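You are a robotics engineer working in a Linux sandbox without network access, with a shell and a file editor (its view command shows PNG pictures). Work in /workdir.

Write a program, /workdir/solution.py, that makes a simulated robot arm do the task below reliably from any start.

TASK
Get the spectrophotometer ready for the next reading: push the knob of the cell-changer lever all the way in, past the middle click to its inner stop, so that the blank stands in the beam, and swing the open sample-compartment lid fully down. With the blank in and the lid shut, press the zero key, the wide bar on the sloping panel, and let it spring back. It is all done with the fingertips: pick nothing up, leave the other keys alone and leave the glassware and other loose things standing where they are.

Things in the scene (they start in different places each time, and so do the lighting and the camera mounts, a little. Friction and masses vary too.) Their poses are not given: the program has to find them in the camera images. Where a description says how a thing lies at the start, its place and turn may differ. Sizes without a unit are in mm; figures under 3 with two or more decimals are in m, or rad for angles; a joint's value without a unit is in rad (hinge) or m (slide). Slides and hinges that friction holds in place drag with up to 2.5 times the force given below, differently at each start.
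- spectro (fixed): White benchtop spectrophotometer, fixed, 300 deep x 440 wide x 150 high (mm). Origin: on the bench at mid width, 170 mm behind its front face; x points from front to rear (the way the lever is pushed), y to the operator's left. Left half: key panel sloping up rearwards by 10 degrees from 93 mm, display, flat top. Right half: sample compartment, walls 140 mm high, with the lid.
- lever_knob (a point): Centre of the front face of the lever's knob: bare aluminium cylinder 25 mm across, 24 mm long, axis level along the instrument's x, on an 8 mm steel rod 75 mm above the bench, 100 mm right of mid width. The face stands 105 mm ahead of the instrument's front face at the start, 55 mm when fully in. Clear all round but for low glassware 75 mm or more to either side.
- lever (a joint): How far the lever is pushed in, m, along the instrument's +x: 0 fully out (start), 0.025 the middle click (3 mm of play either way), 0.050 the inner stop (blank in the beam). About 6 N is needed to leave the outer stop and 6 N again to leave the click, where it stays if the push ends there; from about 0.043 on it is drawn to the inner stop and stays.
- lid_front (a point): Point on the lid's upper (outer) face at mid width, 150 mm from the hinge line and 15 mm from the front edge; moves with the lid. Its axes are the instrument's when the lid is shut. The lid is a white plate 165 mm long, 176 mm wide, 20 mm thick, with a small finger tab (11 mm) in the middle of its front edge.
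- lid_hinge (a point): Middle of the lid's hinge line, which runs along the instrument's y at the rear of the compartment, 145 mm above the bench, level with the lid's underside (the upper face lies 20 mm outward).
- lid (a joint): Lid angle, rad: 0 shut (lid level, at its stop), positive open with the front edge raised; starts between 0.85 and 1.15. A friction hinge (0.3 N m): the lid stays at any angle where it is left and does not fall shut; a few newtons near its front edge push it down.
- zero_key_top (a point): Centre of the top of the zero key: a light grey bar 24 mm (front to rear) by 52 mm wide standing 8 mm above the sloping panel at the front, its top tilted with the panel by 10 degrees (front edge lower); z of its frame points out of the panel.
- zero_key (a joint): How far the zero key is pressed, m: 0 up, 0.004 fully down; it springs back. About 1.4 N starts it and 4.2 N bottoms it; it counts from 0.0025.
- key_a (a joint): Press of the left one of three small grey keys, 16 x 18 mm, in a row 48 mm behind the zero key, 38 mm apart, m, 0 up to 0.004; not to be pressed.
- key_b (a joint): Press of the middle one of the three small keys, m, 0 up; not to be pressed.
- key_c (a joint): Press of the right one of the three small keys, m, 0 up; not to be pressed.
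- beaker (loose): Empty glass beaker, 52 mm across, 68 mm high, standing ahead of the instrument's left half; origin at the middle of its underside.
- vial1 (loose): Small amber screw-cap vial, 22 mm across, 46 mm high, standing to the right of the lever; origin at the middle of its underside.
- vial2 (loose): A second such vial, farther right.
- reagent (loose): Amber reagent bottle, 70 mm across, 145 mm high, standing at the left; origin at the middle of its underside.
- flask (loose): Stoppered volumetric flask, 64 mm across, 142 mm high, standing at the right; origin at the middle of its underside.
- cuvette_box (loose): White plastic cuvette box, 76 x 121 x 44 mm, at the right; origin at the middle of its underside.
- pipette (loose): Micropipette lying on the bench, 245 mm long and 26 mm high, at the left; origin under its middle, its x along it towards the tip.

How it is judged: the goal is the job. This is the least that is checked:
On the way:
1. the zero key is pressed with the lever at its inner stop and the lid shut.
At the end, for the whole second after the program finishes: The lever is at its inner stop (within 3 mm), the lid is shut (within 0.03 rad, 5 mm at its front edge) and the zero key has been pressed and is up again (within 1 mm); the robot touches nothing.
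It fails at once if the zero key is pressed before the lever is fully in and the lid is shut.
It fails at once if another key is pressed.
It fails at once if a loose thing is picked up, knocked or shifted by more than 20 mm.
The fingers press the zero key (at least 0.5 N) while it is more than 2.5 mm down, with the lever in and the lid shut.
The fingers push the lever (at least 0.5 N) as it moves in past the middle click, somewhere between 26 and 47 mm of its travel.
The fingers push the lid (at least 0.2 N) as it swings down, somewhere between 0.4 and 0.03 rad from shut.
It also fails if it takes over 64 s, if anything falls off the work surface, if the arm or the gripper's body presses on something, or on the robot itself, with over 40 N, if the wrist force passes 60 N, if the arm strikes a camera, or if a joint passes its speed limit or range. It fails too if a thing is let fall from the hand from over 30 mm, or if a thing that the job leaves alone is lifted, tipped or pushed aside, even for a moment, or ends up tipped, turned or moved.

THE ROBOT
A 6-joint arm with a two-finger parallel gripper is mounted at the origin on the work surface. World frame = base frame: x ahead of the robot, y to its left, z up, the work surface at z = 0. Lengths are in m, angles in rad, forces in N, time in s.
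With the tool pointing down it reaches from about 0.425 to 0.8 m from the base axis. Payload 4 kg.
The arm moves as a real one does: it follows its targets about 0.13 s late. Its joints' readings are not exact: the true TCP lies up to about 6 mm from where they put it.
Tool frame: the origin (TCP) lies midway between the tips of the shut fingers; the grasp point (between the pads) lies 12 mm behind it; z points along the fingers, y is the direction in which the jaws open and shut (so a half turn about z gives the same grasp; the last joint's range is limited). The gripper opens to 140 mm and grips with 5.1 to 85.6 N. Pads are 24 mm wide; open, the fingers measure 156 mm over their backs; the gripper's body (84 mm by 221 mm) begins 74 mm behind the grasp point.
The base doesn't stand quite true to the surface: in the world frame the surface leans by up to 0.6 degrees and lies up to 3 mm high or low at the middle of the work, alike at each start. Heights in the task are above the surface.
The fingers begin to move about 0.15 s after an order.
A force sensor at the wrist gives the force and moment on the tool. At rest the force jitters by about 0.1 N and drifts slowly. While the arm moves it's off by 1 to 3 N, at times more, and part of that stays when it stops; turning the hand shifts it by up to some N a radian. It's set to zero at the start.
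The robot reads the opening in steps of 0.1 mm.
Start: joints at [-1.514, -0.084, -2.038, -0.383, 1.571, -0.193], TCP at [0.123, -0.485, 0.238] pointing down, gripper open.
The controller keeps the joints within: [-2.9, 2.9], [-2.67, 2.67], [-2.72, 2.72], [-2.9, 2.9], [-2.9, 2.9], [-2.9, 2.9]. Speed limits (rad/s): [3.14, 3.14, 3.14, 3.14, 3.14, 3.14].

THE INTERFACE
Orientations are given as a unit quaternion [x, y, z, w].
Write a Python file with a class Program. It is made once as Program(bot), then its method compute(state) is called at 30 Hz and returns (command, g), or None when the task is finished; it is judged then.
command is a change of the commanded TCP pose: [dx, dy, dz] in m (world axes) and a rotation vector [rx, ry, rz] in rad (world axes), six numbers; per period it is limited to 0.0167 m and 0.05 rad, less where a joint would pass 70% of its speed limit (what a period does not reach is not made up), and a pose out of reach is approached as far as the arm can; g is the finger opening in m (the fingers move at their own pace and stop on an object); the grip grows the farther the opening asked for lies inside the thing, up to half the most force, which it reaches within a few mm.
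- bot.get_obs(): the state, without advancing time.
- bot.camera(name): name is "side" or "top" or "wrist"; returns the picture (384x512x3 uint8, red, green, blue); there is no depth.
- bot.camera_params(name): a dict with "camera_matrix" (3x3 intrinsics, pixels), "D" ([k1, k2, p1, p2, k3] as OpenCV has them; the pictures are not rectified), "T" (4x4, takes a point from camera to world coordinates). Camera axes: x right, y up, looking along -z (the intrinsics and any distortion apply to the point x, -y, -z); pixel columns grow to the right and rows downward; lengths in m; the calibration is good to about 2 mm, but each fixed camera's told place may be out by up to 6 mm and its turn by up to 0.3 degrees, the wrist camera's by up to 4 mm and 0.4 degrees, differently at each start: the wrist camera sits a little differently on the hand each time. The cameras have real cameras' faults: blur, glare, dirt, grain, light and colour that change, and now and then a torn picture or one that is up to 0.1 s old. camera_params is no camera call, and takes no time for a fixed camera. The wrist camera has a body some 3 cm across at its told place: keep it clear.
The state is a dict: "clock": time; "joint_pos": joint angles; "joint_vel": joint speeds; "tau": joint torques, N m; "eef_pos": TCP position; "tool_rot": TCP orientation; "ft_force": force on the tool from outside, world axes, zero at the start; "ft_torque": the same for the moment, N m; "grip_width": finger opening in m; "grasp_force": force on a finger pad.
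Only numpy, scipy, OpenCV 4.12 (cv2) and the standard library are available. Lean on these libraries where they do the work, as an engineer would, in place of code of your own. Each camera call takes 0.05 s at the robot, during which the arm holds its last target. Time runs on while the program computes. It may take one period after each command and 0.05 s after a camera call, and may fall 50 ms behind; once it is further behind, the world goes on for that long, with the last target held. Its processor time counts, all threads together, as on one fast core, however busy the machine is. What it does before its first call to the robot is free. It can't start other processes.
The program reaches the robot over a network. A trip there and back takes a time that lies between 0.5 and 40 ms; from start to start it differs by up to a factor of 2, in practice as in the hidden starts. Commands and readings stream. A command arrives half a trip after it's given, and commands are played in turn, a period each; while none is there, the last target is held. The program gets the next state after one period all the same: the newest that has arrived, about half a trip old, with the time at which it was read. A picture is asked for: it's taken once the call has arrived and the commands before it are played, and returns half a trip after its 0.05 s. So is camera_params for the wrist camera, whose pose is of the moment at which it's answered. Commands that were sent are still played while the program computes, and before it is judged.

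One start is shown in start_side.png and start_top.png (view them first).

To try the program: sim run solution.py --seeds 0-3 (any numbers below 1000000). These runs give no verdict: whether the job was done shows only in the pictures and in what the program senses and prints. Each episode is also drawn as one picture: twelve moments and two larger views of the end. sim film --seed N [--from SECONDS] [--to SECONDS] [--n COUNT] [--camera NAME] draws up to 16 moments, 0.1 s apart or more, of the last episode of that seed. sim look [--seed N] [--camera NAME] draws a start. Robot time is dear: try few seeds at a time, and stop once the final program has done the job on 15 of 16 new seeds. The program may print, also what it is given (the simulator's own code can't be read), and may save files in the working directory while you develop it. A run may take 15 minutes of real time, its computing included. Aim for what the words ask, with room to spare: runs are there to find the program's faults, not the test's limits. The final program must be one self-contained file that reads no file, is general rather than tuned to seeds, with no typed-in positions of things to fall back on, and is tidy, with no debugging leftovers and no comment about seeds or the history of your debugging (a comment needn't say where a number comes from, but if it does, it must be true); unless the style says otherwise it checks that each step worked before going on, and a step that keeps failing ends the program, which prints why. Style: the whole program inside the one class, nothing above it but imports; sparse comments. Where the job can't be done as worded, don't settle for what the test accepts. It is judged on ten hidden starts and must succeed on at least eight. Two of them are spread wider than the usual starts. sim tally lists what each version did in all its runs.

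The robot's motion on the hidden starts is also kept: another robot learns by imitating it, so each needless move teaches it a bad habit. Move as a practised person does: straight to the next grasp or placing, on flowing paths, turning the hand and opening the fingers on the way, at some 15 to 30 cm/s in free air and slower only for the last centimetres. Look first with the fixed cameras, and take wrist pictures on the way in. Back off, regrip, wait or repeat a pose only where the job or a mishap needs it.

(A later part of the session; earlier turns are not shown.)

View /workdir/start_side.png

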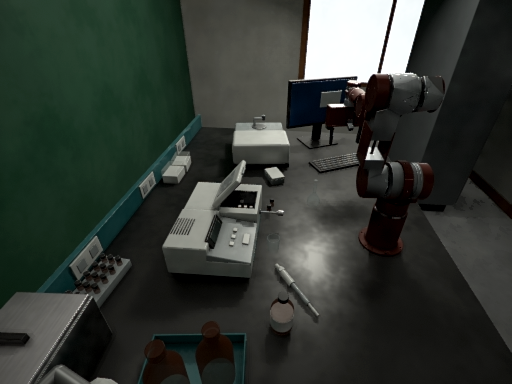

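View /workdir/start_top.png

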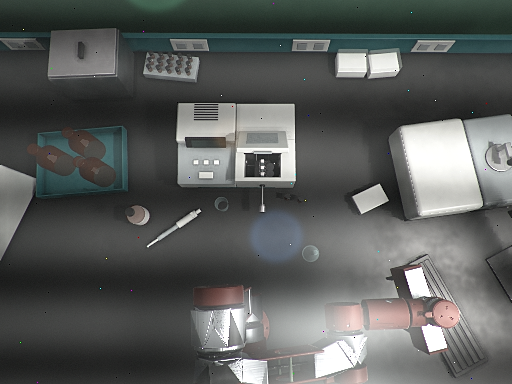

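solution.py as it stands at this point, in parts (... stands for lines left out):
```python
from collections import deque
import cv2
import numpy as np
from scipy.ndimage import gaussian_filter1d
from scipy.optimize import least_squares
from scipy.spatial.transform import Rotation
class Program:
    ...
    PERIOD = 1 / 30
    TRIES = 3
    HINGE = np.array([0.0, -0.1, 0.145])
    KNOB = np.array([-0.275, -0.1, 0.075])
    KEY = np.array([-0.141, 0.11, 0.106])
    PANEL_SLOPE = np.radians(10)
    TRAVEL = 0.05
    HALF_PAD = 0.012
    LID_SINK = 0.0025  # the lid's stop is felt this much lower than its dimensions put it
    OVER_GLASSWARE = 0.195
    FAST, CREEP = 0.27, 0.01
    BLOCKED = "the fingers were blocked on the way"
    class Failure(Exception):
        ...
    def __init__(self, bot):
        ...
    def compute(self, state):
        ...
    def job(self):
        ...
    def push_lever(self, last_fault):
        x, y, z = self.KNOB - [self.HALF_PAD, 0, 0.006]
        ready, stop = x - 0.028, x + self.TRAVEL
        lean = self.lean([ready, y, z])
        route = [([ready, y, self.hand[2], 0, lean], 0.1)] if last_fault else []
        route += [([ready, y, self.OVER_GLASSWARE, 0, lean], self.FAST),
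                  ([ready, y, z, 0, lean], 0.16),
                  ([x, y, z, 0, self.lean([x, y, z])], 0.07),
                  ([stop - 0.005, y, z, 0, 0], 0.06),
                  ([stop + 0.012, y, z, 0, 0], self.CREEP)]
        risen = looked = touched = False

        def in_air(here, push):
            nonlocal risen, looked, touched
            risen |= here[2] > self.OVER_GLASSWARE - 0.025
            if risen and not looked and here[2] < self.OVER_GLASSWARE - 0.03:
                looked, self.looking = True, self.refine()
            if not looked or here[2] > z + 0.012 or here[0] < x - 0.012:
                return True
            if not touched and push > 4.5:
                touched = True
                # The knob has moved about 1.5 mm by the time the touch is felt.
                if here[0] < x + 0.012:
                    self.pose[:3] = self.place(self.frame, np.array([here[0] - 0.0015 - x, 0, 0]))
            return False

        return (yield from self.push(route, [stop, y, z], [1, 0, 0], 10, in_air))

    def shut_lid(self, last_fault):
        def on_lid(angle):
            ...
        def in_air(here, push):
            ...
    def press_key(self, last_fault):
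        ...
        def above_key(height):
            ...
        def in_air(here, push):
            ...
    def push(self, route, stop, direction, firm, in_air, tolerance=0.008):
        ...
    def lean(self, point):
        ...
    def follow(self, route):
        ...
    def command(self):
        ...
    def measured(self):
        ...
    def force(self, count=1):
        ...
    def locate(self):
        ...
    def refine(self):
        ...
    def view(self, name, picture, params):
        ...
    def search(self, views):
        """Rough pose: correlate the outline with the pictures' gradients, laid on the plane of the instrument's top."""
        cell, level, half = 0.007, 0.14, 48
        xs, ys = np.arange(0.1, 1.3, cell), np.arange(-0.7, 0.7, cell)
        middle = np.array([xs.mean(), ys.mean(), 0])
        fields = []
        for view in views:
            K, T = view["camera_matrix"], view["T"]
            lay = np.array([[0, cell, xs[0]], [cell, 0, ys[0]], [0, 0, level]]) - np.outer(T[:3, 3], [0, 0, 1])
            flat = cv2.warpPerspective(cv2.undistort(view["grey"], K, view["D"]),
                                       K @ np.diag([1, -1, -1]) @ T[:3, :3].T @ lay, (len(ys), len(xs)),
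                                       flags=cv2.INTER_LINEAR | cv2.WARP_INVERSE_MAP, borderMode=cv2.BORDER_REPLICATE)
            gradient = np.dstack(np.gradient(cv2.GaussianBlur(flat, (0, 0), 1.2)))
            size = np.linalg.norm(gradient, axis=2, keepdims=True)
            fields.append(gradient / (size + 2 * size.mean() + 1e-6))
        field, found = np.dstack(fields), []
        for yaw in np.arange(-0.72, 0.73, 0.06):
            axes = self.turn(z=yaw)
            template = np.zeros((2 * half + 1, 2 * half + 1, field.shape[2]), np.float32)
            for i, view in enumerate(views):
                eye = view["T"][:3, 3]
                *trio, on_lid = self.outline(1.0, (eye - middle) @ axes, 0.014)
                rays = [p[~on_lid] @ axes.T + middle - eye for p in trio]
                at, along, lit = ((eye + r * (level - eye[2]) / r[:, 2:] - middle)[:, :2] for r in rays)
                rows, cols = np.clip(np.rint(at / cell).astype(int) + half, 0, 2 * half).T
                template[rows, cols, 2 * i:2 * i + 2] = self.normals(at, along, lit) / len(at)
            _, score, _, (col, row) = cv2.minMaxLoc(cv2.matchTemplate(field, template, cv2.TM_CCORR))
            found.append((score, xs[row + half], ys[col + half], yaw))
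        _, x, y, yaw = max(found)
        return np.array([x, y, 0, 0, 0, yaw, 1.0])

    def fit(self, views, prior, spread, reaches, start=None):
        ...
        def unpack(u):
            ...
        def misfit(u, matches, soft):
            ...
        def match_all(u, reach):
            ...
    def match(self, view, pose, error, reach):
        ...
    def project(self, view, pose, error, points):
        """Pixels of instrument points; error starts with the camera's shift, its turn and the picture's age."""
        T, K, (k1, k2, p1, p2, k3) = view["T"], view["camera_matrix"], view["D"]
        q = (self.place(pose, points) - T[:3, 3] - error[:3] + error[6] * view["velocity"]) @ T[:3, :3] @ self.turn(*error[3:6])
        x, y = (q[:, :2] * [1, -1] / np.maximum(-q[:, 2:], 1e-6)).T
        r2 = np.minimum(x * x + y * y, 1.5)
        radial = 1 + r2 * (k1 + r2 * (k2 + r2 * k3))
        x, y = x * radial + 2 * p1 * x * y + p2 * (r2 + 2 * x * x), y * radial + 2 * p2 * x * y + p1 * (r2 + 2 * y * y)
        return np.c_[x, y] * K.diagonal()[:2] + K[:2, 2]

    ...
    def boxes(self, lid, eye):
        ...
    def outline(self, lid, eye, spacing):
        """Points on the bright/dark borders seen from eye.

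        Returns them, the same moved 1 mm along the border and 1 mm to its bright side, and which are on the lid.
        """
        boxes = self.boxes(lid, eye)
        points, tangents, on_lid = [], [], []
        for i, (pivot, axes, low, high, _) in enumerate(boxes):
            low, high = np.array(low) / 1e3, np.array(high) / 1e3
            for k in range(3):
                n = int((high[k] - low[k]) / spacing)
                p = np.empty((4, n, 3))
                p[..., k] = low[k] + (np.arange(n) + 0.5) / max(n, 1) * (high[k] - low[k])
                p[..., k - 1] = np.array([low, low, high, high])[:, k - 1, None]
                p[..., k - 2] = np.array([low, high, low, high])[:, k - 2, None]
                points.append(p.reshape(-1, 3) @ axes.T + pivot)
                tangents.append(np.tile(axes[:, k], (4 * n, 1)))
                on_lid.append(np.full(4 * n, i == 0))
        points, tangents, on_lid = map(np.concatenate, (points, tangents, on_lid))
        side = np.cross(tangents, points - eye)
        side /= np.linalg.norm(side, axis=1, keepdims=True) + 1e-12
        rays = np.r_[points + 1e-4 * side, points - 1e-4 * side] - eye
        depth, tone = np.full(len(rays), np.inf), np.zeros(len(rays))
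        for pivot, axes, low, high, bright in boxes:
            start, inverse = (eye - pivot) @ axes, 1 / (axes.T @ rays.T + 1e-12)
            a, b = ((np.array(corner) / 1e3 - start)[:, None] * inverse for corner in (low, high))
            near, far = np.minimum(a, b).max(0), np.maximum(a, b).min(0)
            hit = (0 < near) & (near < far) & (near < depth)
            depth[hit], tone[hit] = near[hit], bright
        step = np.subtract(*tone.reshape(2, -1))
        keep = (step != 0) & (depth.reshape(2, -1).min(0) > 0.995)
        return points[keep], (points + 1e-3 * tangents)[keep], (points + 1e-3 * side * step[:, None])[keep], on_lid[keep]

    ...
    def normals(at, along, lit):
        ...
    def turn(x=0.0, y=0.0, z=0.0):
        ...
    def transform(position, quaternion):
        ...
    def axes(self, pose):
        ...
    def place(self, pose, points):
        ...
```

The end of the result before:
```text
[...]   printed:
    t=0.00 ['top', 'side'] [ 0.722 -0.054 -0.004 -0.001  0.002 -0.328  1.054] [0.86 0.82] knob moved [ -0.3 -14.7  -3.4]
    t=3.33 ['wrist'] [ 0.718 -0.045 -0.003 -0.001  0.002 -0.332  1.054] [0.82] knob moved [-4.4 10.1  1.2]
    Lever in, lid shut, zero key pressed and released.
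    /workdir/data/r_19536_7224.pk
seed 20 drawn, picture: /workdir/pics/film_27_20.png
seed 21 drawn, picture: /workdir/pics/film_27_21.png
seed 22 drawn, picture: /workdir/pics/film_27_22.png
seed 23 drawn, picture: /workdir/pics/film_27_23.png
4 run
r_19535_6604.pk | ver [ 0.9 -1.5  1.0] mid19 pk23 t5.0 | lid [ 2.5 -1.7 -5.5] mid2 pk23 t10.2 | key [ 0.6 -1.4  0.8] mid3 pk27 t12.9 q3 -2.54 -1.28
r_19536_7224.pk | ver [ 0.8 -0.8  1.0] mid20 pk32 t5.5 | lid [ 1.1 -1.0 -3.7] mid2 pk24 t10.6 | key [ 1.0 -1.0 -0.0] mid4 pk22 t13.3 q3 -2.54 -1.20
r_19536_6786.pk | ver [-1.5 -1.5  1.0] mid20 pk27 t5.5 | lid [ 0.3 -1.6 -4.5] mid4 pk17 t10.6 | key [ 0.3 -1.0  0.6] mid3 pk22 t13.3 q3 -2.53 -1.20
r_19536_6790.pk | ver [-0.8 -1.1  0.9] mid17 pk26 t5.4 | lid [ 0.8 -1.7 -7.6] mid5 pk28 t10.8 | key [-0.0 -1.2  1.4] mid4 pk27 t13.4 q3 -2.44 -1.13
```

```bash
cd /workdir; sim film --seed 3 --from 3.2 --to 6.9 --n 16 --camera wrist
```

```text
picture: /workdir/pics/part_0_3.png
```

View /workdir/pics/part_0_3.png

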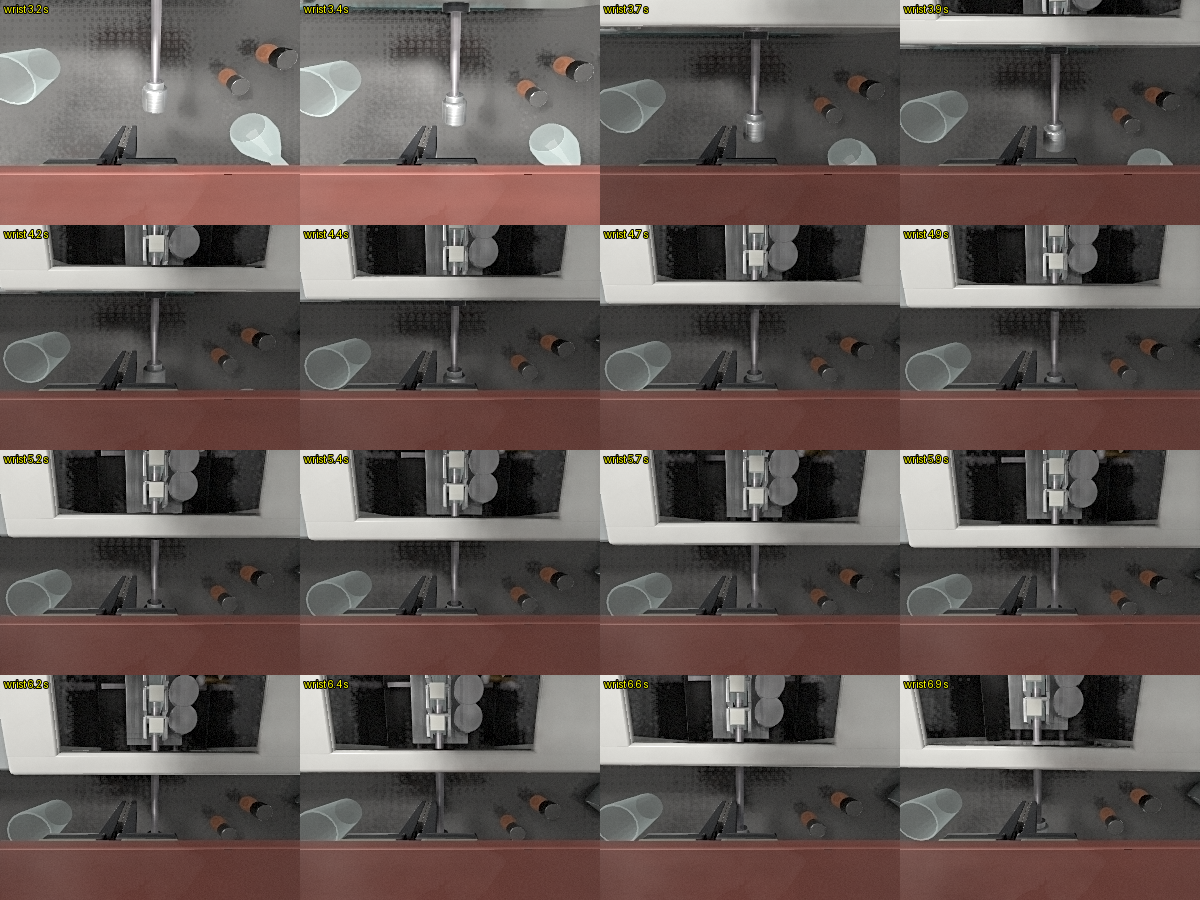

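```bash
cd /workdir; python3 - <<'E'
s=open('solution.py').read()
a="route = [([ready, y, self.hand[2], 0, lean], 0.1)] if last_fault else []"
assert a in s
s=s.replace(a,"""# After a miss the fingers may stand behind the knob, so they leave upwards.
        route = [([self.hand[0] - 0.004, self.hand[1], self.OVER_GLASSWARE, 0, 0], 0.15)] if last_fault else []""")
s=s.replace("np.arange(-0.72, 0.73, 0.06)","np.arange(-0.84, 0.85, 0.06)")
open('solution.py','w').write(s)
t=open('inj.txt').read()
t=t.replace("s.pose[1]+=-0.025 if f else 0.035","s.pose[1]+=0 if f else 0.035").replace("        if not s.blind: yield from super().refine()\n","""        if not s.blind: yield from super().refine()
    shifted=False
    def command(s):
        if not s.blind and not s.shifted and s.hand[2]>.15:
            s.shifted=True; s.pose[1]-=.025
        return super().command()
""")
open('inj.txt','w').write(t)
E
python3 mkdev.py inj.txt; cp dev.py inj.py; sim run inj.py --seeds 3
```

```text
seed 3: ran (23.18 s, 0.44 s of it while the program computed)
  peaks (forces smoothed over 0.04 s; joint_speed as a share of its limit): {'wrist_N': 33.69, 'joint_speed': 0.34}
  printed:
    t=0.00 ['top', 'side'] [ 0.648 -0.086  0.001  0.003  0.001  0.095  0.893] [0.91 0.9 ] knob moved [ -0.5 -11.7   1.1]
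    lever: no stop was felt
    t=8.13 ['wrist'] [ 0.643 -0.079  0.001  0.003  0.001  0.095  0.893] [0.62] knob moved [-5.1 -2.7 -0.5]
    zero key: what was pressed did not give like the key
    t=19.65 ['wrist'] [ 0.643 -0.078 -0.005  0.003  0.002  0.095  0.   ] [0.61] knob moved [ 0.2  0.6 -2. ]
    Lever in, lid shut, zero key pressed and released.
    /workdir/data/r_19577_6481.pk
seed 3 drawn, picture: /workdir/pics/film_28_3.png
1 run
```

View /workdir/pics/film_28_3.png

```bash
cd /workdir; sed -n 1,300p solution.py; awk 'length>120{print FILENAME": "FNR" "length}' solution.py
```

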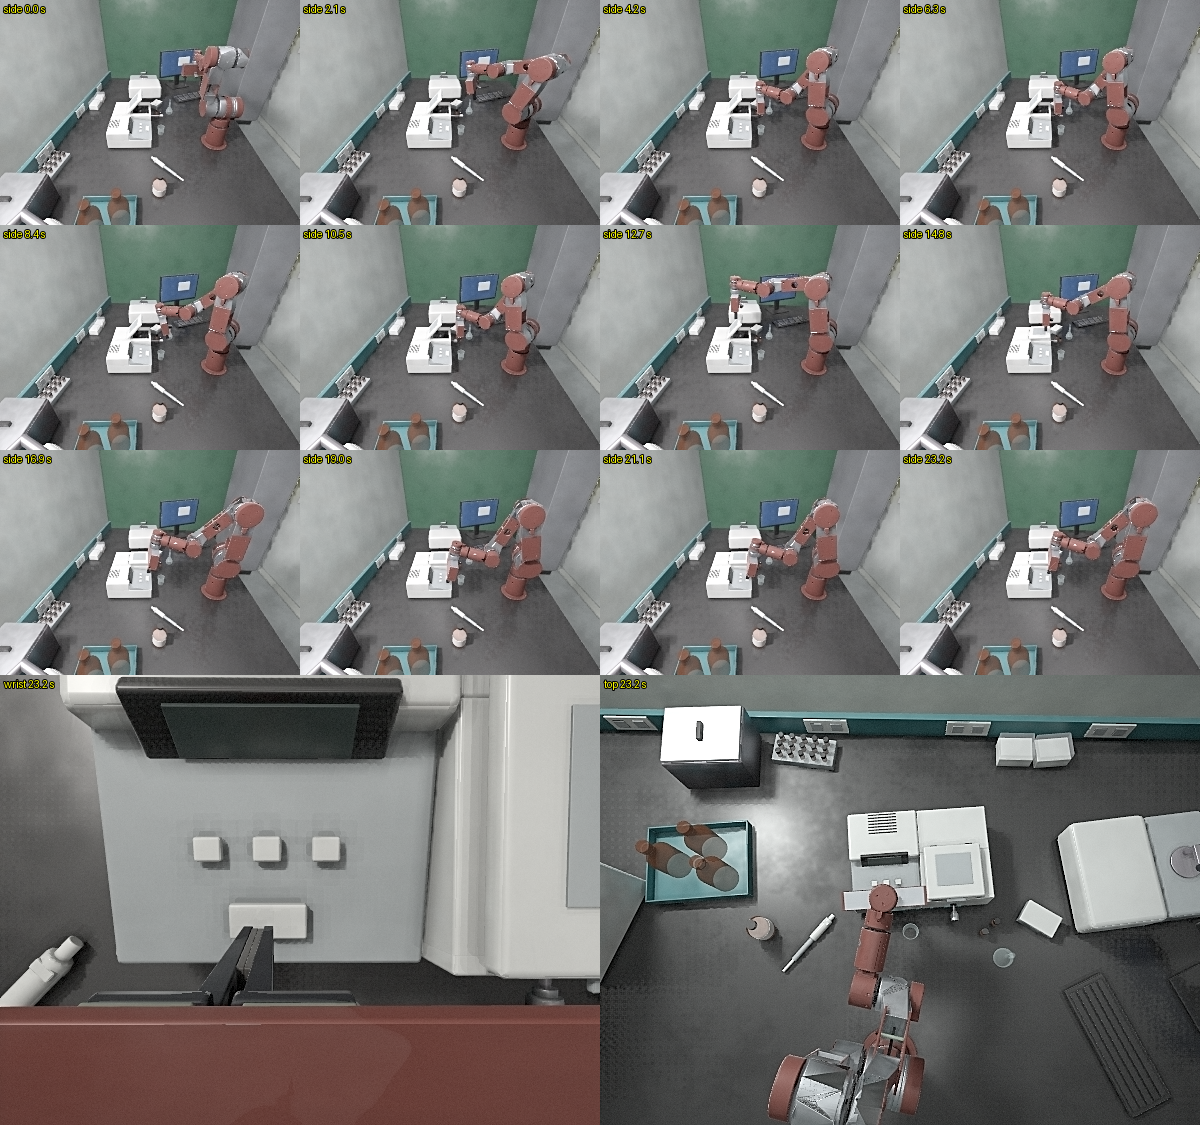

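```text
from collections import deque

import cv2
import numpy as np
from scipy.ndimage import gaussian_filter1d
from scipy.optimize import least_squares
from scipy.spatial.transform import Rotation


class Program:
    """Pushes the lever in, swings the lid shut and presses the zero key, all with the shut fingertips.

    The instrument's pose is (x, y, z, roll, pitch, yaw, lid angle). The hand's poses are planned in the
    instrument's frame as (x, y, z, yaw, pitch): pointing down at pitch 0, back at the robot when positive.
    """

    PERIOD = 1 / 30
    TRIES = 3
    HINGE = np.array([0.0, -0.1, 0.145])
    KNOB = np.array([-0.275, -0.1, 0.075])
    KEY = np.array([-0.141, 0.11, 0.106])
    PANEL_SLOPE = np.radians(10)
    TRAVEL = 0.05
    HALF_PAD = 0.012
    LID_SINK = 0.0025  # the lid's stop is felt this much lower than its dimensions put it
    OVER_GLASSWARE = 0.195
    FAST, CREEP = 0.27, 0.01
    BLOCKED = "the fingers were blocked on the way"

    class Failure(Exception):
        pass

    def __init__(self, bot):
        cv2.setNumThreads(1)
        self.bot = bot
        self.history = deque(maxlen=20)
        self.tare = np.zeros(3)
        self.looking = None
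        self.steps = self.job()

    def compute(self, state):
        self.state = state
        self.history.append(state)
        try:
            return next(self.steps), 0.0
        except StopIteration:
            return None
        except self.Failure as failure:
            print("Stopped:", failure)
            return None

    # The job

    def job(self):
        self.wrist = self.bot.camera_params("wrist")
        self.mount = np.linalg.inv(self.transform(self.state["eef_pos"], self.state["tool_rot"])) @ self.wrist["T"]
        self.pose = self.locate()
        self.frame = self.pose.copy()
        self.target = self.state["eef_pos"].copy(), Rotation.from_quat(self.state["tool_rot"])
        self.hand = self.measured()
        for name, step in (("lever", self.push_lever), ("lid", self.shut_lid), ("zero key", self.press_key)):
            fault = None
            for _ in range(self.TRIES):
                fault = yield from step(fault)
                if not fault:
                    break
                print(f"{name}: {fault}")
            else:
                yield from self.follow([(self.hand + [-0.015, 0, 0.03, 0, 0], 0.1)])
                raise self.Failure(f"{name}, after {self.TRIES} tries: {fault}")
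        print("Lever in, lid shut, zero key pressed and released.")

    def push_lever(self, last_fault):
        x, y, z = self.KNOB - [self.HALF_PAD, 0, 0.006]
        ready, stop = x - 0.028, x + self.TRAVEL
        lean = self.lean([ready, y, z])
        # After a miss the fingers may stand behind the knob, so they leave upwards.
        route = [([self.hand[0] - 0.004, self.hand[1], self.OVER_GLASSWARE, 0, 0], 0.15)] if last_fault else []
        route += [([ready, y, self.OVER_GLASSWARE, 0, lean], self.FAST),
                  ([ready, y, z, 0, lean], 0.16),
                  ([x, y, z, 0, self.lean([x, y, z])], 0.07),
                  ([stop - 0.005, y, z, 0, 0], 0.06),
                  ([stop + 0.012, y, z, 0, 0], self.CREEP)]
        risen = looked = touched = False

        def in_air(here, push):
            nonlocal risen, looked, touched
            risen |= here[2] > self.OVER_GLASSWARE - 0.025
            if risen and not looked and here[2] < self.OVER_GLASSWARE - 0.03:
                looked, self.looking = True, self.refine()
            if not looked or here[2] > z + 0.012 or here[0] < x - 0.012:
                return True
            if not touched and push > 4.5:
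                touched = True
                # The knob has moved about 1.5 mm by the time the touch is felt.
                if here[0] < x + 0.012:
                    self.pose[:3] = self.place(self.frame, np.array([here[0] - 0.0015 - x, 0, 0]))
            return False

        return (yield from self.push(route, [stop, y, z], [1, 0, 0], 10, in_air))

    def shut_lid(self, last_fault):
        def on_lid(angle):
            return np.r_[self.HINGE + self.turn(y=angle) @ [-0.14, 0, 0.02] + [self.HALF_PAD, 0, 0], 0, 0]

        first, shut = self.pose[6] + 0.12, on_lid(0) - [0, 0, self.LID_SINK, 0, 0]
        tab = self.HINGE + self.turn(y=self.pose[6]) @ [-0.176, 0, 0.01]
        over = tab[2] + 0.035
        crest = ([tab[0] - 0.05, tab[1], over, 0, 0], self.FAST)
        if last_fault == self.BLOCKED:
            route = [([*self.hand[:2], over, 0, 0], 0.15)]
        elif last_fault:
            route = [(shut + [0, 0, 0.015, 0, 0], 0.1), (shut + [-0.09, 0, 0.015, 0, 0], 0.15), crest]
        else:
            route = [(self.hand + [-0.018, 0, 0.016, 0, 0], 0.15), crest]
        route += [([on_lid(first)[0], tab[1], over, 0, 0], 0.24), (on_lid(first), 0.16)]
        route += [(on_lid(a), 0.09 if a > first - 0.2 else np.clip(0.55 * (a - 0.005), self.CREEP, 0.15))
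                  for a in np.linspace(first, 0, 50)[1:]]
        route += [(shut - [0, 0, 0.013, 0, 0], self.CREEP)]
        behind = False

        def in_air(here, push):
            nonlocal behind
            behind |= here[0] > tab[0] and here[2] > tab[2] + 0.015
            return not behind

        fault = yield from self.push(route, shut[:3], [0, 0, -1], 9, in_air, tolerance=0.012)
        if not fault:
            # The shut lid tells the instrument's height better than the cameras do.
            rise = self.measured()[2] - shut[2]
            self.pose[2] += rise
            self.frame[2] += rise
            self.hand[2] -= rise
            self.pose[6] = 0
        return fault

    def press_key(self, last_fault):
        normal = self.turn(y=-self.PANEL_SLOPE)[:, 2]

        def above_key(height):
            return np.r_[self.KEY + height * normal, 0, -self.PANEL_SLOPE]

        if last_fault:
            route, self.looking = [], self.refine()
        else:
            clear = self.hand[2] + 0.025
            route = [([*self.hand[:2], clear, 0, 0], 0.15),
                     ([self.KEY[0] - 0.008, 0.06, clear, 0, -0.8 * self.PANEL_SLOPE], self.FAST)]
        route += [(above_key(0.045), 0.22), (above_key(0.008), 0.12),
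                  (above_key(0.001), 0.025), (above_key(-0.014), self.CREEP)]
        felt = []

        def in_air(here, push):
            felt.append(((here - self.KEY) @ normal, push))
            return felt[-1][0] > 0.006

        fault = yield from self.push(route, above_key(-0.004)[:3], -normal, 6.5, in_air)
        yield from self.follow([(above_key(0.045), 0.15)])
        if fault:
            return fault
        # Unlike the panel, the key gives way under its spring's force before it bottoms.
        spring = [push for height, push in felt if 0.0005 < height - felt[-1][0] < 0.0025]
        if not spring or np.median(spring) < 1.0:
            return "what was pressed did not give like the key"
        if (self.measured()[:3] - self.KEY) @ normal < 0.015:
            return "the fingers did not come off the key"
        return None

    # Motion

    def push(self, route, stop, direction, firm, in_air, tolerance=0.008):
        """Follow the route until the fingers meet a hard stop where it is expected; returns the fault, if any.

        in_air(position, pushing force) says while the force sensor may still be tared.
        """
        pushes = deque(maxlen=5)
        for period, command in enumerate(self.follow(route)):
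            yield command
            if period < 12:  # still coming off the last contact
                continue
            here, load = self.measured(), self.tare - self.force()
            pushes.append(load @ direction)
            free = in_air(here[:3], pushes[-1])
            if free and np.linalg.norm(load) < 10:
                self.tare = self.force(7)
            arrived = not free and (stop - here[:3]) @ direction < tolerance
            stopped = arrived and pushes[-1] > max(firm, min(pushes) + 2.5)
            if stopped or np.linalg.norm(load) > (25 if free else 40):
                # The target runs ahead of the arm: take it back, and a little more, to unload at once.
                lead = (self.hand - here)[:3]
                self.hand[:3] -= (lead @ direction + 0.001) * np.array(direction) if stopped else lead
                return None if stopped else self.BLOCKED
        return "no stop was felt"

    def lean(self, point):
        """Pitch that keeps the elbow off its limit at a point close to the base."""
        radius = np.hypot(*self.place(self.pose, np.array(point))[:2])
        return np.clip((0.425 - radius) / 0.26, 0, 0.3)

    def follow(self, route):
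        """Commands along (pose, speed) legs; smoothing in time rounds the corners and ramps the speed."""
        poses = np.array([self.hand] + [pose for pose, _ in route])
        legs = np.diff(poses, axis=0)
        spans = np.maximum(np.linalg.norm(legs[:, :3], axis=1) / [speed for _, speed in route],
                           np.linalg.norm(legs[:, 3:], axis=1) / 1.0)
        knots = np.r_[0, np.cumsum(spans)]
        clock = np.arange(-0.2, knots[-1] + 0.24, self.PERIOD)
        path = np.column_stack([np.interp(clock, knots, axis) for axis in poses.T])
        for self.hand in gaussian_filter1d(path, 0.1 / self.PERIOD, axis=0, mode="nearest", truncate=2.3):
            yield self.command()

    def command(self):
        """The step to self.hand; meanwhile a wrist picture is worked on and its correction eased in."""
        if self.looking and next(self.looking, "done") == "done":
            self.looking = None
        self.frame += 0.25 * (self.pose - self.frame)
        position = self.place(self.frame, self.hand[:3])
        rotation = Rotation.from_euler("ZYX", [self.frame[5] + self.hand[3], self.hand[4], np.pi])
        step = np.r_[position - self.target[0], (rotation * self.target[1].inv()).as_rotvec()]
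        step /= max(1, np.linalg.norm(step[:3]) / 0.016, np.linalg.norm(step[3:]) / 0.048)
        self.target = self.target[0] + step[:3], Rotation.from_rotvec(step[3:]) * self.target[1]
        return step

    def measured(self):
        yaw, pitch, _ = Rotation.from_quat(self.state["tool_rot"]).as_euler("ZYX")
        return np.r_[(self.state["eef_pos"] - self.frame[:3]) @ self.axes(self.frame), yaw - self.frame[5], pitch]

    def force(self, count=1):
        """Force on the tool in the instrument's axes: the median of the last count readings."""
        return np.median([s["ft_force"] for s in self.history][-count:], axis=0) @ self.axes(self.frame)

    # Seeing

    def locate(self):
        spread = [0.05, 0.05, 0.004, 0.005, 0.005, 0.1, 0.03]
        for tries_left in reversed(range(self.TRIES)):
            views = [self.view(name, self.bot.camera(name), self.bot.camera_params(name)) for name in ("top", "side")]
            rough = self.search(views)
            *_, (pose, errors, _) = self.fit(views, rough, spread, (6, 4, 2))
            lid_score, rough[6] = max(
                (sum(self.match(view, np.r_[pose[:6], lid], error, 2)["lid_score"] for view, error in zip(views, errors)), lid)
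                for lid in np.arange(0.75, 1.26, 0.025))
            *_, (pose, _, shares) = self.fit(views, rough, spread, (2, 2), (pose, errors))
            # One good view will do if the other stays spoilt.
            if lid_score > 4 and (min(shares) > 0.6 or not tries_left and max(shares) > 0.7):
                return pose
        raise self.Failure("the instrument and its open lid were not found in the fixed cameras' pictures")

    def refine(self):
        """Correct the pose from a wrist picture taken on the move, a little work per period; retake a spoilt one."""
        spread = [0.007, 0.007, 0.004, 0.003, 0.003, 0.005, 0.001]
        for _ in range(2):
            picture, latest = self.bot.camera("wrist"), self.bot.get_obs()
            states = [*self.history, latest]
            clock, track = [s["clock"] for s in states], np.array([s["eef_pos"] for s in states])
            earlier, position = (np.array([np.interp(latest["clock"] - age, clock, axis) for axis in track.T])
                                 for age in (0.15, 0.05))
            view = self.view("wrist", picture, self.wrist)
            view.update(T=self.transform(position, latest["tool_rot"]) @ self.mount, velocity=(position - earlier) / 0.1)
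            for result in self.fit([view], self.pose, spread, (24, 12, 6, 3)):
                yield
            pose, _, (share,) = result
            if share > 0.45 and np.linalg.norm(self.place(pose, self.KNOB) - self.place(self.pose, self.KNOB)) < 0.022:
                self.pose = pose
                return

    def view(self, name, picture, params):
        grey = cv2.GaussianBlur(cv2.cvtColor(picture, cv2.COLOR_RGB2GRAY).astype(np.float32), (0, 0), 0.7)
        shift, sigma, spacing = (0.002, 2.0, 0.005) if name == "wrist" else (0.003, 1.5, 0.008)
        # spread: the camera's shift and turn, the picture's age, and the bloom of bright edges in pixels
        return dict(params, name=name, grey=grey, velocity=np.zeros(3), sigma=sigma, spacing=spacing,
                    spread=[shift] * 3 + [0.003] * 3 + [0.05, 0.5])

    def search(self, views):
        """Rough pose: correlate the outline with the pictures' gradients, laid on the plane of the instrument's top."""
        cell, level, half = 0.007, 0.14, 48
        xs, ys = np.arange(0.1, 1.3, cell), np.arange(-0.7, 0.7, cell)
        middle = np.array([xs.mean(), ys.mean(), 0])
        fields = []
        for view in views:
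            K, T = view["camera_matrix"], view["T"]
            lay = np.array([[0, cell, xs[0]], [cell, 0, ys[0]], [0, 0, level]]) - np.outer(T[:3, 3], [0, 0, 1])
            flat = cv2.warpPerspective(cv2.undistort(view["grey"], K, view["D"]),
                                       K @ np.diag([1, -1, -1]) @ T[:3, :3].T @ lay, (len(ys), len(xs)),
                                       flags=cv2.INTER_LINEAR | cv2.WARP_INVERSE_MAP, borderMode=cv2.BORDER_REPLICATE)
            gradient = np.dstack(np.gradient(cv2.GaussianBlur(flat, (0, 0), 1.2)))
            size = np.linalg.norm(gradient, axis=2, keepdims=True)
            fields.append(gradient / (size + 2 * size.mean() + 1e-6))
        field, found = np.dstack(fields), []
        for yaw in np.arange(-0.84, 0.85, 0.06):
            axes = self.turn(z=yaw)
            template = np.zeros((2 * half + 1, 2 * half + 1, field.shape[2]), np.float32)
            for i, view in enumerate(views):
                eye = view["T"][:3, 3]
                *trio, on_lid = self.outline(1.0, (eye - middle) @ axes, 0.014)
                rays = [p[~on_lid] @ axes.T + middle - eye for p in trio]
                at, along, lit = ((eye + r * (level - eye[2]) / r[:, 2:] - middle)[:, :2] for r in rays)
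                rows, cols = np.clip(np.rint(at / cell).astype(int) + half, 0, 2 * half).T
                template[rows, cols, 2 * i:2 * i + 2] = self.normals(at, along, lit) / len(at)
            _, score, _, (col, row) = cv2.minMaxLoc(cv2.matchTemplate(field, template, cv2.TM_CCORR))
solution.py: 241 127
solution.py: 259 121
solution.py: 365 128
solution.py: 421 121
```

```bash
cd /workdir; python3 - <<'E'
s=open('solution.py').read()
def rep(a,b):
    global s
    assert s.count(a)==1,a
    s=s.replace(a,b)
rep("min(pushes) + 2.5","min(pushes) + 4")
rep("[0, 0, -1], 9, in_air","[0, 0, -1], 10, in_air")
rep("shut - [0, 0, 0.013, 0, 0]","shut - [0, 0, 0.015, 0, 0]")
rep('''        for self.hand in gaussian_filter1d(path, 0.1 / self.PERIOD, axis=0, mode="nearest", truncate=2.3):
''','''        for pose in gaussian_filter1d(path, 0.1 / self.PERIOD, axis=0, mode="nearest", truncate=2.3):
            self.hand = pose
''')
rep("np.linalg.norm(legs[:, 3:], axis=1) / 1.0)","np.linalg.norm(legs[:, 3:], axis=1) / self.TURN_RATE)")
rep("    FAST, CREEP = 0.27, 0.01\n","    FAST, CREEP, TURN_RATE = 0.27, 0.01, 1.0\n")
rep('''                (sum(self.match(view, np.r_[pose[:6], lid], error, 2)["lid_score"] for view, error in zip(views, errors)), lid)
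''','''                (sum(self.match(v, np.r_[pose[:6], lid], e, 2)["lid_score"] for v, e in zip(views, errors)), lid)
''')
rep('''            view.update(T=self.transform(position, latest["tool_rot"]) @ self.mount, velocity=(position - earlier) / 0.1)
''','''            view["T"] = self.transform(position, latest["tool_rot"]) @ self.mount
            view["velocity"] = (position - earlier) / 0.1
''')
rep('''        q = (self.place(pose, points) - T[:3, 3] - error[:3] + error[6] * view["velocity"]) @ T[:3, :3] @ self.turn(*error[3:6])
''','''        eye = T[:3, 3] + error[:3] - error[6] * view["velocity"]
        q = (self.place(pose, points) - eye) @ T[:3, :3] @ self.turn(*error[3:6])
''')
rep('''        return points[keep], (points + 1e-3 * tangents)[keep], (points + 1e-3 * side * step[:, None])[keep], on_lid[keep]
''','''        along, lit = points + 1e-3 * tangents, points + 1e-3 * side * step[:, None]
        return points[keep], along[keep], lit[keep], on_lid[keep]
''')
open('solution.py','w').write(s)
E
sed -n 303,385p solution.py; sim run solution.py --seeds 100-103
```

```text
            found.append((score, xs[row + half], ys[col + half], yaw))
        _, x, y, yaw = max(found)
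        return np.array([x, y, 0, 0, 0, yaw, 1.0])

    def fit(self, views, prior, spread, reaches, start=None):
        """Fit the pose and each camera's errors to the pictures' edges.

        Yields None between rounds, and last the pose, the errors and the share of the outline found in each view.
        """
        scale = np.r_[spread, np.concatenate([view["spread"] for view in views])]

        def unpack(u):
            return prior + (u * scale)[:7], (u * scale)[7:].reshape(len(views), -1)

        def misfit(u, matches, soft):
            pose, errors = unpack(u)
            terms = [u]
            for view, error, m in zip(views, errors, matches):
                swung = (m["points"] - self.HINGE) @ self.turn(y=m["lid"] - pose[6]) + self.HINGE
                pixels = self.project(view, pose, error, np.where(m["on_lid"][:, None], swung, m["points"]))
                d = ((pixels - m["pixels"]) * m["normals"]).sum(1) - error[7]
                terms.append(m["weights"] * np.sign(d) * soft * np.sqrt(np.log1p((d / soft) ** 2)) / view["sigma"])
            return np.concatenate(terms)

        def match_all(u, reach):
            pose, errors = unpack(u)
            return [self.match(view, pose, error, reach) for view, error in zip(views, errors)]

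        u = np.r_[start[0][:6] - prior[:6], 0, start[1].ravel()] / scale if start else np.zeros(len(scale))
        for reach in reaches:
            u = least_squares(misfit, u, method="lm", max_nfev=4, x_scale=1.0, args=(match_all(u, reach), reach / 4)).x
            yield None
        yield *unpack(u), [m["share"] for m in match_all(u, 3)]

    def match(self, view, pose, error, reach):
        """Look for the outline in a picture, within reach pixels of where the pose puts it."""
        *trio, on_lid = self.outline(pose[6], (view["T"][:3, 3] - pose[:3]) @ self.axes(pose), view["spacing"])
        at, along, lit = (self.project(view, pose, error, p) for p in trio)
        seen = ((at > 4) & (at < (507, 379))).all(1)
        if view["name"] == "wrist":
            hidden_by_hand = (at[:, 1] > 275) | ((at[:, 1] > 212) & (abs(at[:, 0] - 207) < 42))
            seen &= ~hidden_by_hand
        normals = self.normals(at, along, lit)
        offsets = np.arange(-reach - 0.5, reach + 0.6, 0.5)
        across, sideways = at[:, None] + offsets[:, None] * normals[:, None], normals[:, None, ::-1] * [1, -1]
        profile = np.mean([cv2.remap(view["grey"], (across + k * sideways).astype(np.float32), None, cv2.INTER_LINEAR,
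                                     borderMode=cv2.BORDER_REPLICATE) for k in (-1, 0, 1)], axis=0)
        slope, offsets = profile[:, 2:] - profile[:, :-2], offsets[1:-1]
        best = np.argmax(slope * np.exp(-0.5 * (offsets / reach) ** 2), 1)
        k = np.clip(best, 1, len(offsets) - 2)
        before, peak, after = (slope[np.arange(len(at)), k + i] for i in (-1, 0, 1))
        shift = offsets[k] + np.clip(0.25 * (after - before) / np.maximum(2 * peak - before - after, 1e-6), -0.5, 0.5)
        floor = max(0.2 * np.percentile(np.r_[peak[seen], 0], 75), 2.0)
        good = seen & (best == k) & (peak > floor)
        weights = np.sqrt(np.clip(peak / (3 * floor), 0, 1))
        miss = abs(shift + error[7]) / view["sigma"]
        return dict(points=trio[0][good], on_lid=on_lid[good], normals=normals[good], weights=weights[good],
                    pixels=(at + shift[:, None] * normals)[good], lid=pose[6],
                    share=np.sum(good & (miss < 0.7)) / max(seen.sum(), 20),
                    lid_score=np.sum((good * weights ** 2 * np.exp(-(miss / 0.7) ** 2) - 0.2)[on_lid & seen]))

    def project(self, view, pose, error, points):
        """Pixels of instrument points; error starts with the camera's shift, its turn and the picture's age."""
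        T, K, (k1, k2, p1, p2, k3) = view["T"], view["camera_matrix"], view["D"]
        eye = T[:3, 3] + error[:3] - error[6] * view["velocity"]
        q = (self.place(pose, points) - eye) @ T[:3, :3] @ self.turn(*error[3:6])
        x, y = (q[:, :2] * [1, -1] / np.maximum(-q[:, 2:], 1e-6)).T
        r2 = np.minimum(x * x + y * y, 1.5)
        radial = 1 + r2 * (k1 + r2 * (k2 + r2 * k3))
        x, y = x * radial + 2 * p1 * x * y + p2 * (r2 + 2 * x * x), y * radial + 2 * p2 * x * y + p1 * (r2 + 2 * y * y)
        return np.c_[x, y] * K.diagonal()[:2] + K[:2, 2]

    # The instrument's shape

    def boxes(self, lid, eye):
        """The instrument as boxes, lid first: (pivot in m, axes, low and high corner in mm, whether it is bright)."""
        origin, level = np.zeros(3), np.eye(3)
        facing = self.turn(x=np.arctan2(self.KNOB[1] - eye[1], eye[2] - self.KNOB[2]))
        return [
            (self.HINGE, self.turn(y=lid), (-165, -88, 0), (0, 88, 20), 1),
            (origin, level, (-170, -220, 15), (128, 0, 140), 1),  # right half
            (origin, level, (-23, 0, 15), (127, 218, 149), 1),  # left half, rear
            (origin, level, (-170, 0, 15), (-23, 218, 88), 1),  # left half, front
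seed 100: ran (15.08 s, 0.45 s of it while the program computed)
  peaks (forces smoothed over 0.04 s; joint_speed as a share of its limit): {'wrist_N': 29.55, 'joint_speed': 0.35}
  printed:
    Lever in, lid shut, zero key pressed and released.
seed 101: ran (15.09 s, 0.45 s of it while the program computed)
  peaks (forces smoothed over 0.04 s; joint_speed as a share of its limit): {'wrist_N': 25.52, 'joint_speed': 0.36}
  printed:
    Lever in, lid shut, zero key pressed and released.
seed 102: ran (15.52 s, 0.46 s of it while the program computed)
  peaks (forces smoothed over 0.04 s; joint_speed as a share of its limit): {'wrist_N': 33.59, 'joint_speed': 0.33}
  printed:
    Lever in, lid shut, zero key pressed and released.
seed 103: ran (15.28 s, 0.44 s of it while the program computed)
  peaks (forces smoothed over 0.04 s; joint_speed as a share of its limit): {'wrist_N': 28.14, 'joint_speed': 0.3}
  printed:
    Lever in, lid shut, zero key pressed and released.
seed 100 drawn, picture: /workdir/pics/film_32_100.png
seed 101 drawn, picture: /workdir/pics/film_32_101.png
seed 102 drawn, picture: /workdir/pics/film_32_102.png
seed 103 drawn, picture: /workdir/pics/film_32_103.png
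4 run
```

```bash
cd /workdir; for r in 104-109 110-115; do sim run solution.py --seeds $r | grep -v -e drawn -e printed; done; python3 -c "
import cv2,glob,numpy as np
ims=[]
for s in range(100,116):
    a=cv2.imread(glob.glob('pics/film_*_%d.png'%s)[0])
    w=cv2.resize(a[675:1125,0:600],(400,300),interpolation=cv2.INTER_AREA);t=a[745:1045,730:1100]
    im=np.hstack([w,t]);cv2.putText(im,str(s),(5,290),0,.8,(0,255,255),2);ims.append(im)
for j in (0,1): cv2.imwrite('/tmp/e%d.png'%j,np.vstack([np.hstack(ims[i:i+2]) for i in range(8*j,8*j+8,2)]))
"; sim tally solution.py
```

View /tmp/e0.png

View /tmp/e1.png

```text
seed 104: ran (15.37 s, 0.43 s of it while the program computed)
  peaks (forces smoothed over 0.04 s; joint_speed as a share of its limit): {'wrist_N': 29.5, 'joint_speed': 0.32}
    Lever in, lid shut, zero key pressed and released.
seed 105: ran (15.37 s, 0.44 s of it while the program computed)
  peaks (forces smoothed over 0.04 s; joint_speed as a share of its limit): {'wrist_N': 22.02, 'joint_speed': 0.34}
    Lever in, lid shut, zero key pressed and released.
seed 106: ran (15.38 s, 0.42 s of it while the program computed)
  peaks (forces smoothed over 0.04 s; joint_speed as a share of its limit): {'wrist_N': 27.71, 'joint_speed': 0.34}
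    Lever in, lid shut, zero key pressed and released.
seed 107: ran (14.78 s, 0.45 s of it while the program computed)
  peaks (forces smoothed over 0.04 s; joint_speed as a share of its limit): {'wrist_N': 31.02, 'joint_speed': 0.33}
    Lever in, lid shut, zero key pressed and released.
seed 108: ran (15.21 s, 0.44 s of it while the program computed)
  peaks (forces smoothed over 0.04 s; joint_speed as a share of its limit): {'wrist_N': 27.15, 'joint_speed': 0.32}
    Lever in, lid shut, zero key pressed and released.
seed 109: ran (15.42 s, 0.42 s of it while the program computed)
  peaks (forces smoothed over 0.04 s; joint_speed as a share of its limit): {'wrist_N': 29.51, 'joint_speed': 0.33}
    Lever in, lid shut, zero key pressed and released.
6 run
seed 110: ran (15.3 s, 0.42 s of it while the program computed)
  peaks (forces smoothed over 0.04 s; joint_speed as a share of its limit): {'wrist_N': 24.79, 'joint_speed': 0.32}
    Lever in, lid shut, zero key pressed and released.
seed 111: ran (15.1 s, 0.47 s of it while the program computed)
  peaks (forces smoothed over 0.04 s; joint_speed as a share of its limit): {'wrist_N': 25.45, 'joint_speed': 0.33}
    Lever in, lid shut, zero key pressed and released.
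seed 112: ran (15.62 s, 0.47 s of it while the program computed)
  peaks (forces smoothed over 0.04 s; joint_speed as a share of its limit): {'wrist_N': 30.82, 'joint_speed': 0.35}
    Lever in, lid shut, zero key pressed and released.
seed 113: ran (15.27 s, 0.46 s of it while the program computed)
  peaks (forces smoothed over 0.04 s; joint_speed as a share of its limit): {'wrist_N': 21.69, 'joint_speed': 0.32}
    Lever in, lid shut, zero key pressed and released.
seed 114: ran (15.09 s, 0.47 s of it while the program computed)
  peaks (forces smoothed over 0.04 s; joint_speed as a share of its limit): {'wrist_N': 27.26, 'joint_speed': 0.31}
    Lever in, lid shut, zero key pressed and released.
seed 115: ran (14.76 s, 0.46 s of it while the program computed)
  peaks (forces smoothed over 0.04 s; joint_speed as a share of its limit): {'wrist_N': 26.41, 'joint_speed': 0.31}
    Lever in, lid shut, zero key pressed and released.
6 run
version 1, probe.py: 2 runs, on seeds 0-1; peak wrist force 0 N, highest fall 0 mm, largest shift of a thing to be left alone 0 mm
version 2, probe.py: 10 runs, on seeds 2-11; peak wrist force 0 N, highest fall 0 mm, largest shift of a thing to be left alone 0 mm
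version 3, survey.py: 1 runs, on seeds 0; peak wrist force 1 N, highest fall 0 mm, largest shift of a thing to be left alone 0 mm
version 4, dev.py: 1 runs, on seeds 0; peak wrist force 32 N, highest fall 0 mm, largest shift of a thing to be left alone 0 mm
version 5, dev.py: 4 runs, on seeds 8-11; peak wrist force 42 N, highest fall 0 mm, largest shift of a thing to be left alone 0 mm
version 6, dev.py: 4 runs, on seeds 8-11; peak wrist force 32 N, highest fall 0 mm, largest shift of a thing to be left alone 0 mm
version 7, inj.py: 1 runs, on seeds 3; peak wrist force 61 N, highest fall 0 mm, largest shift of a thing to be left alone 0 mm
version 8, dev.py: 4 runs, on seeds 20-23; peak wrist force 29 N, highest fall 0 mm, largest shift of a thing to be left alone 0 mm
version 9, inj.py: 1 runs, on seeds 3; peak wrist force 34 N, highest fall 0 mm, largest shift of a thing to be left alone 0 mm
version 10, solution.py as it stands: 16 runs, on seeds 100-115; peak wrist force 34 N, highest fall 0 mm, largest shift of a thing to be left alone 0 mm
```

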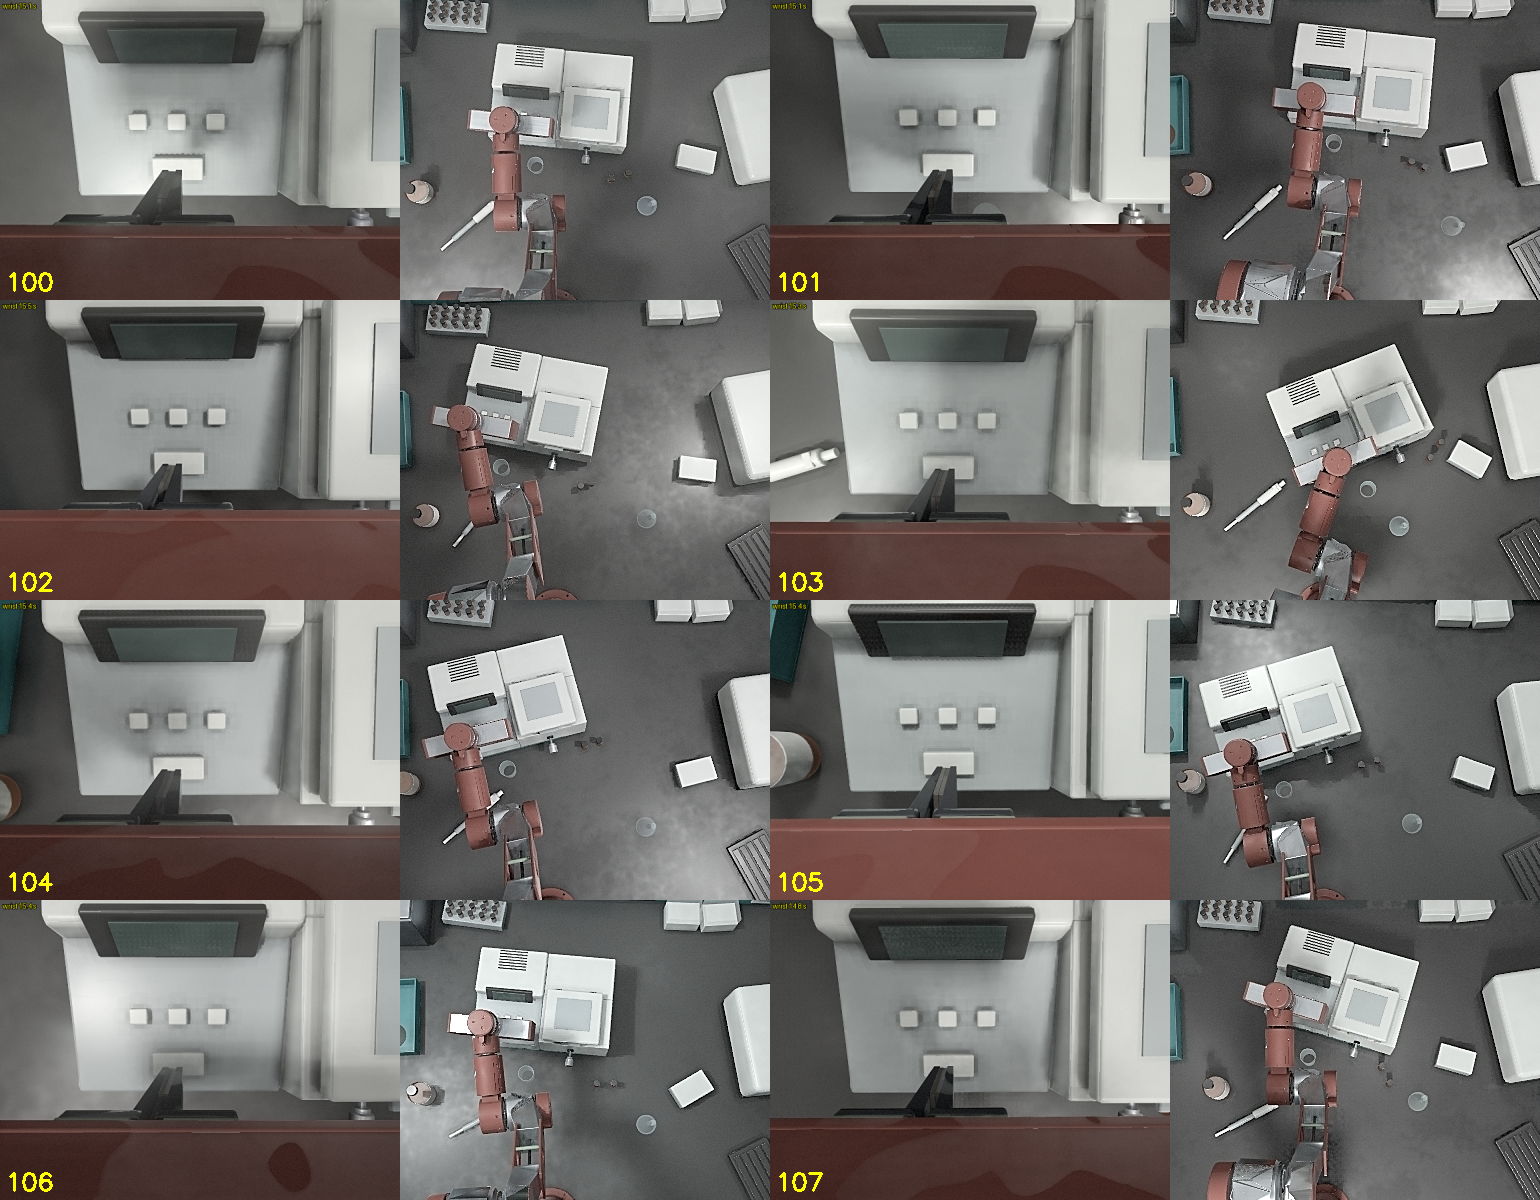

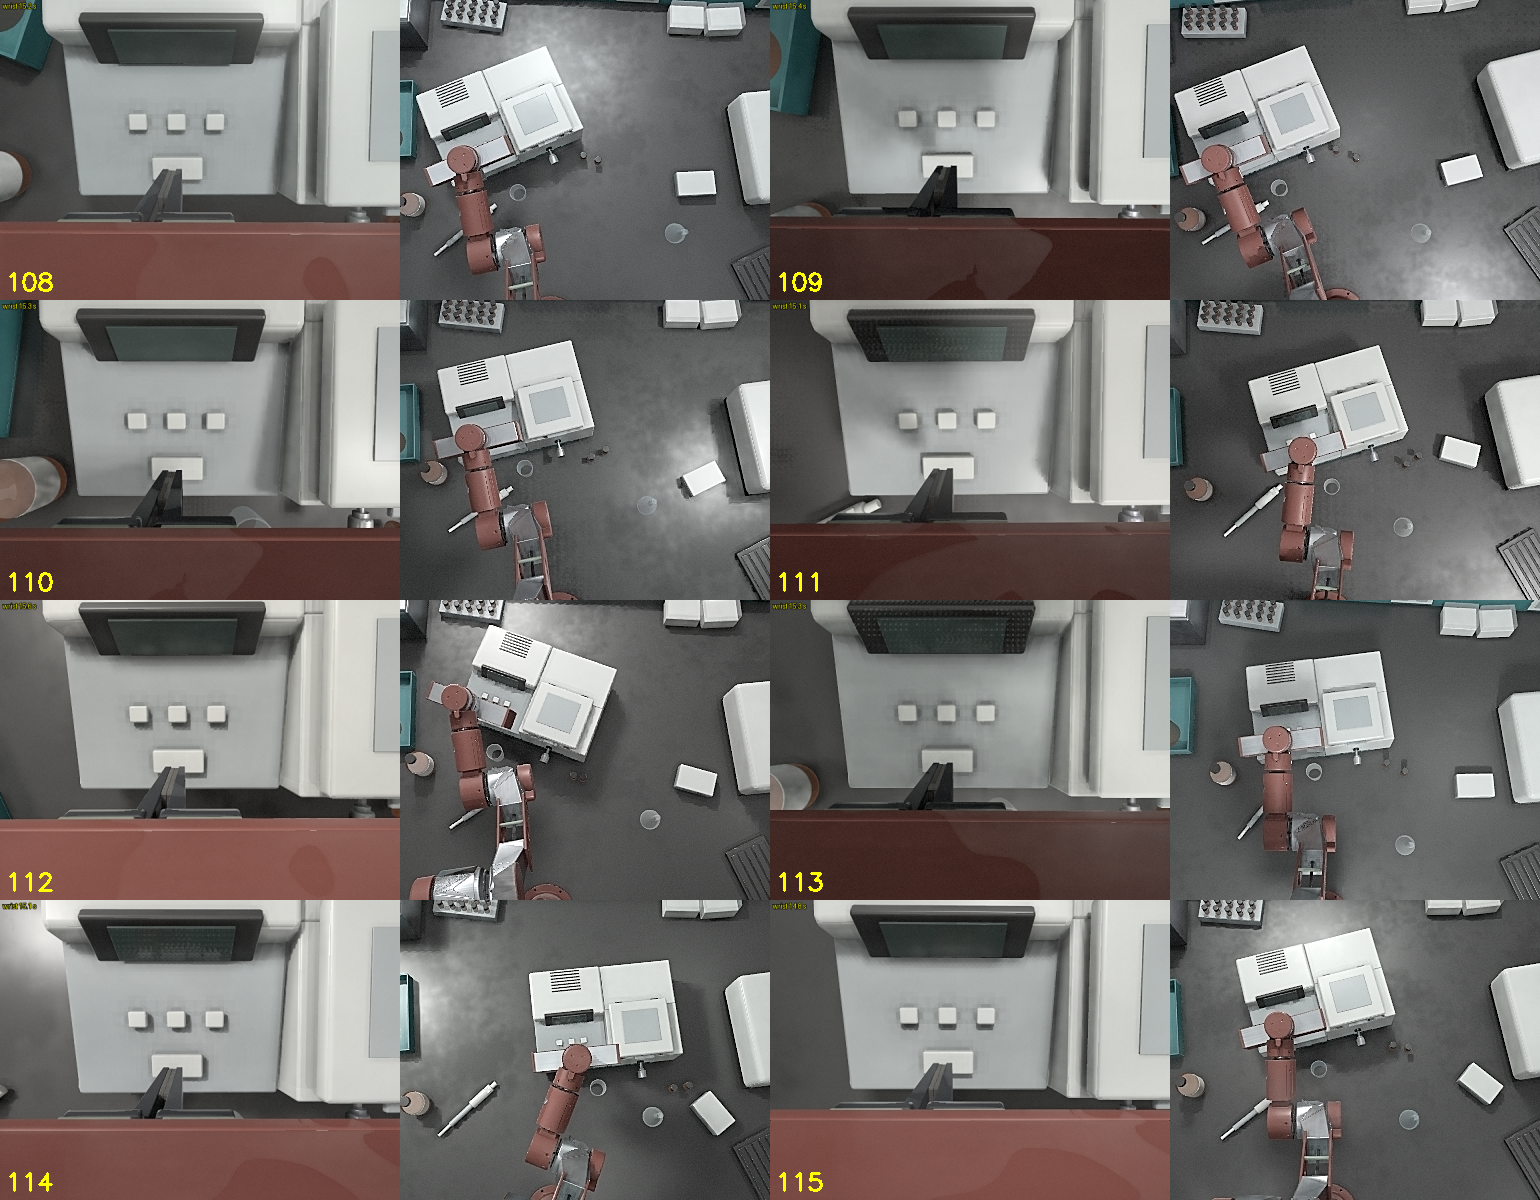

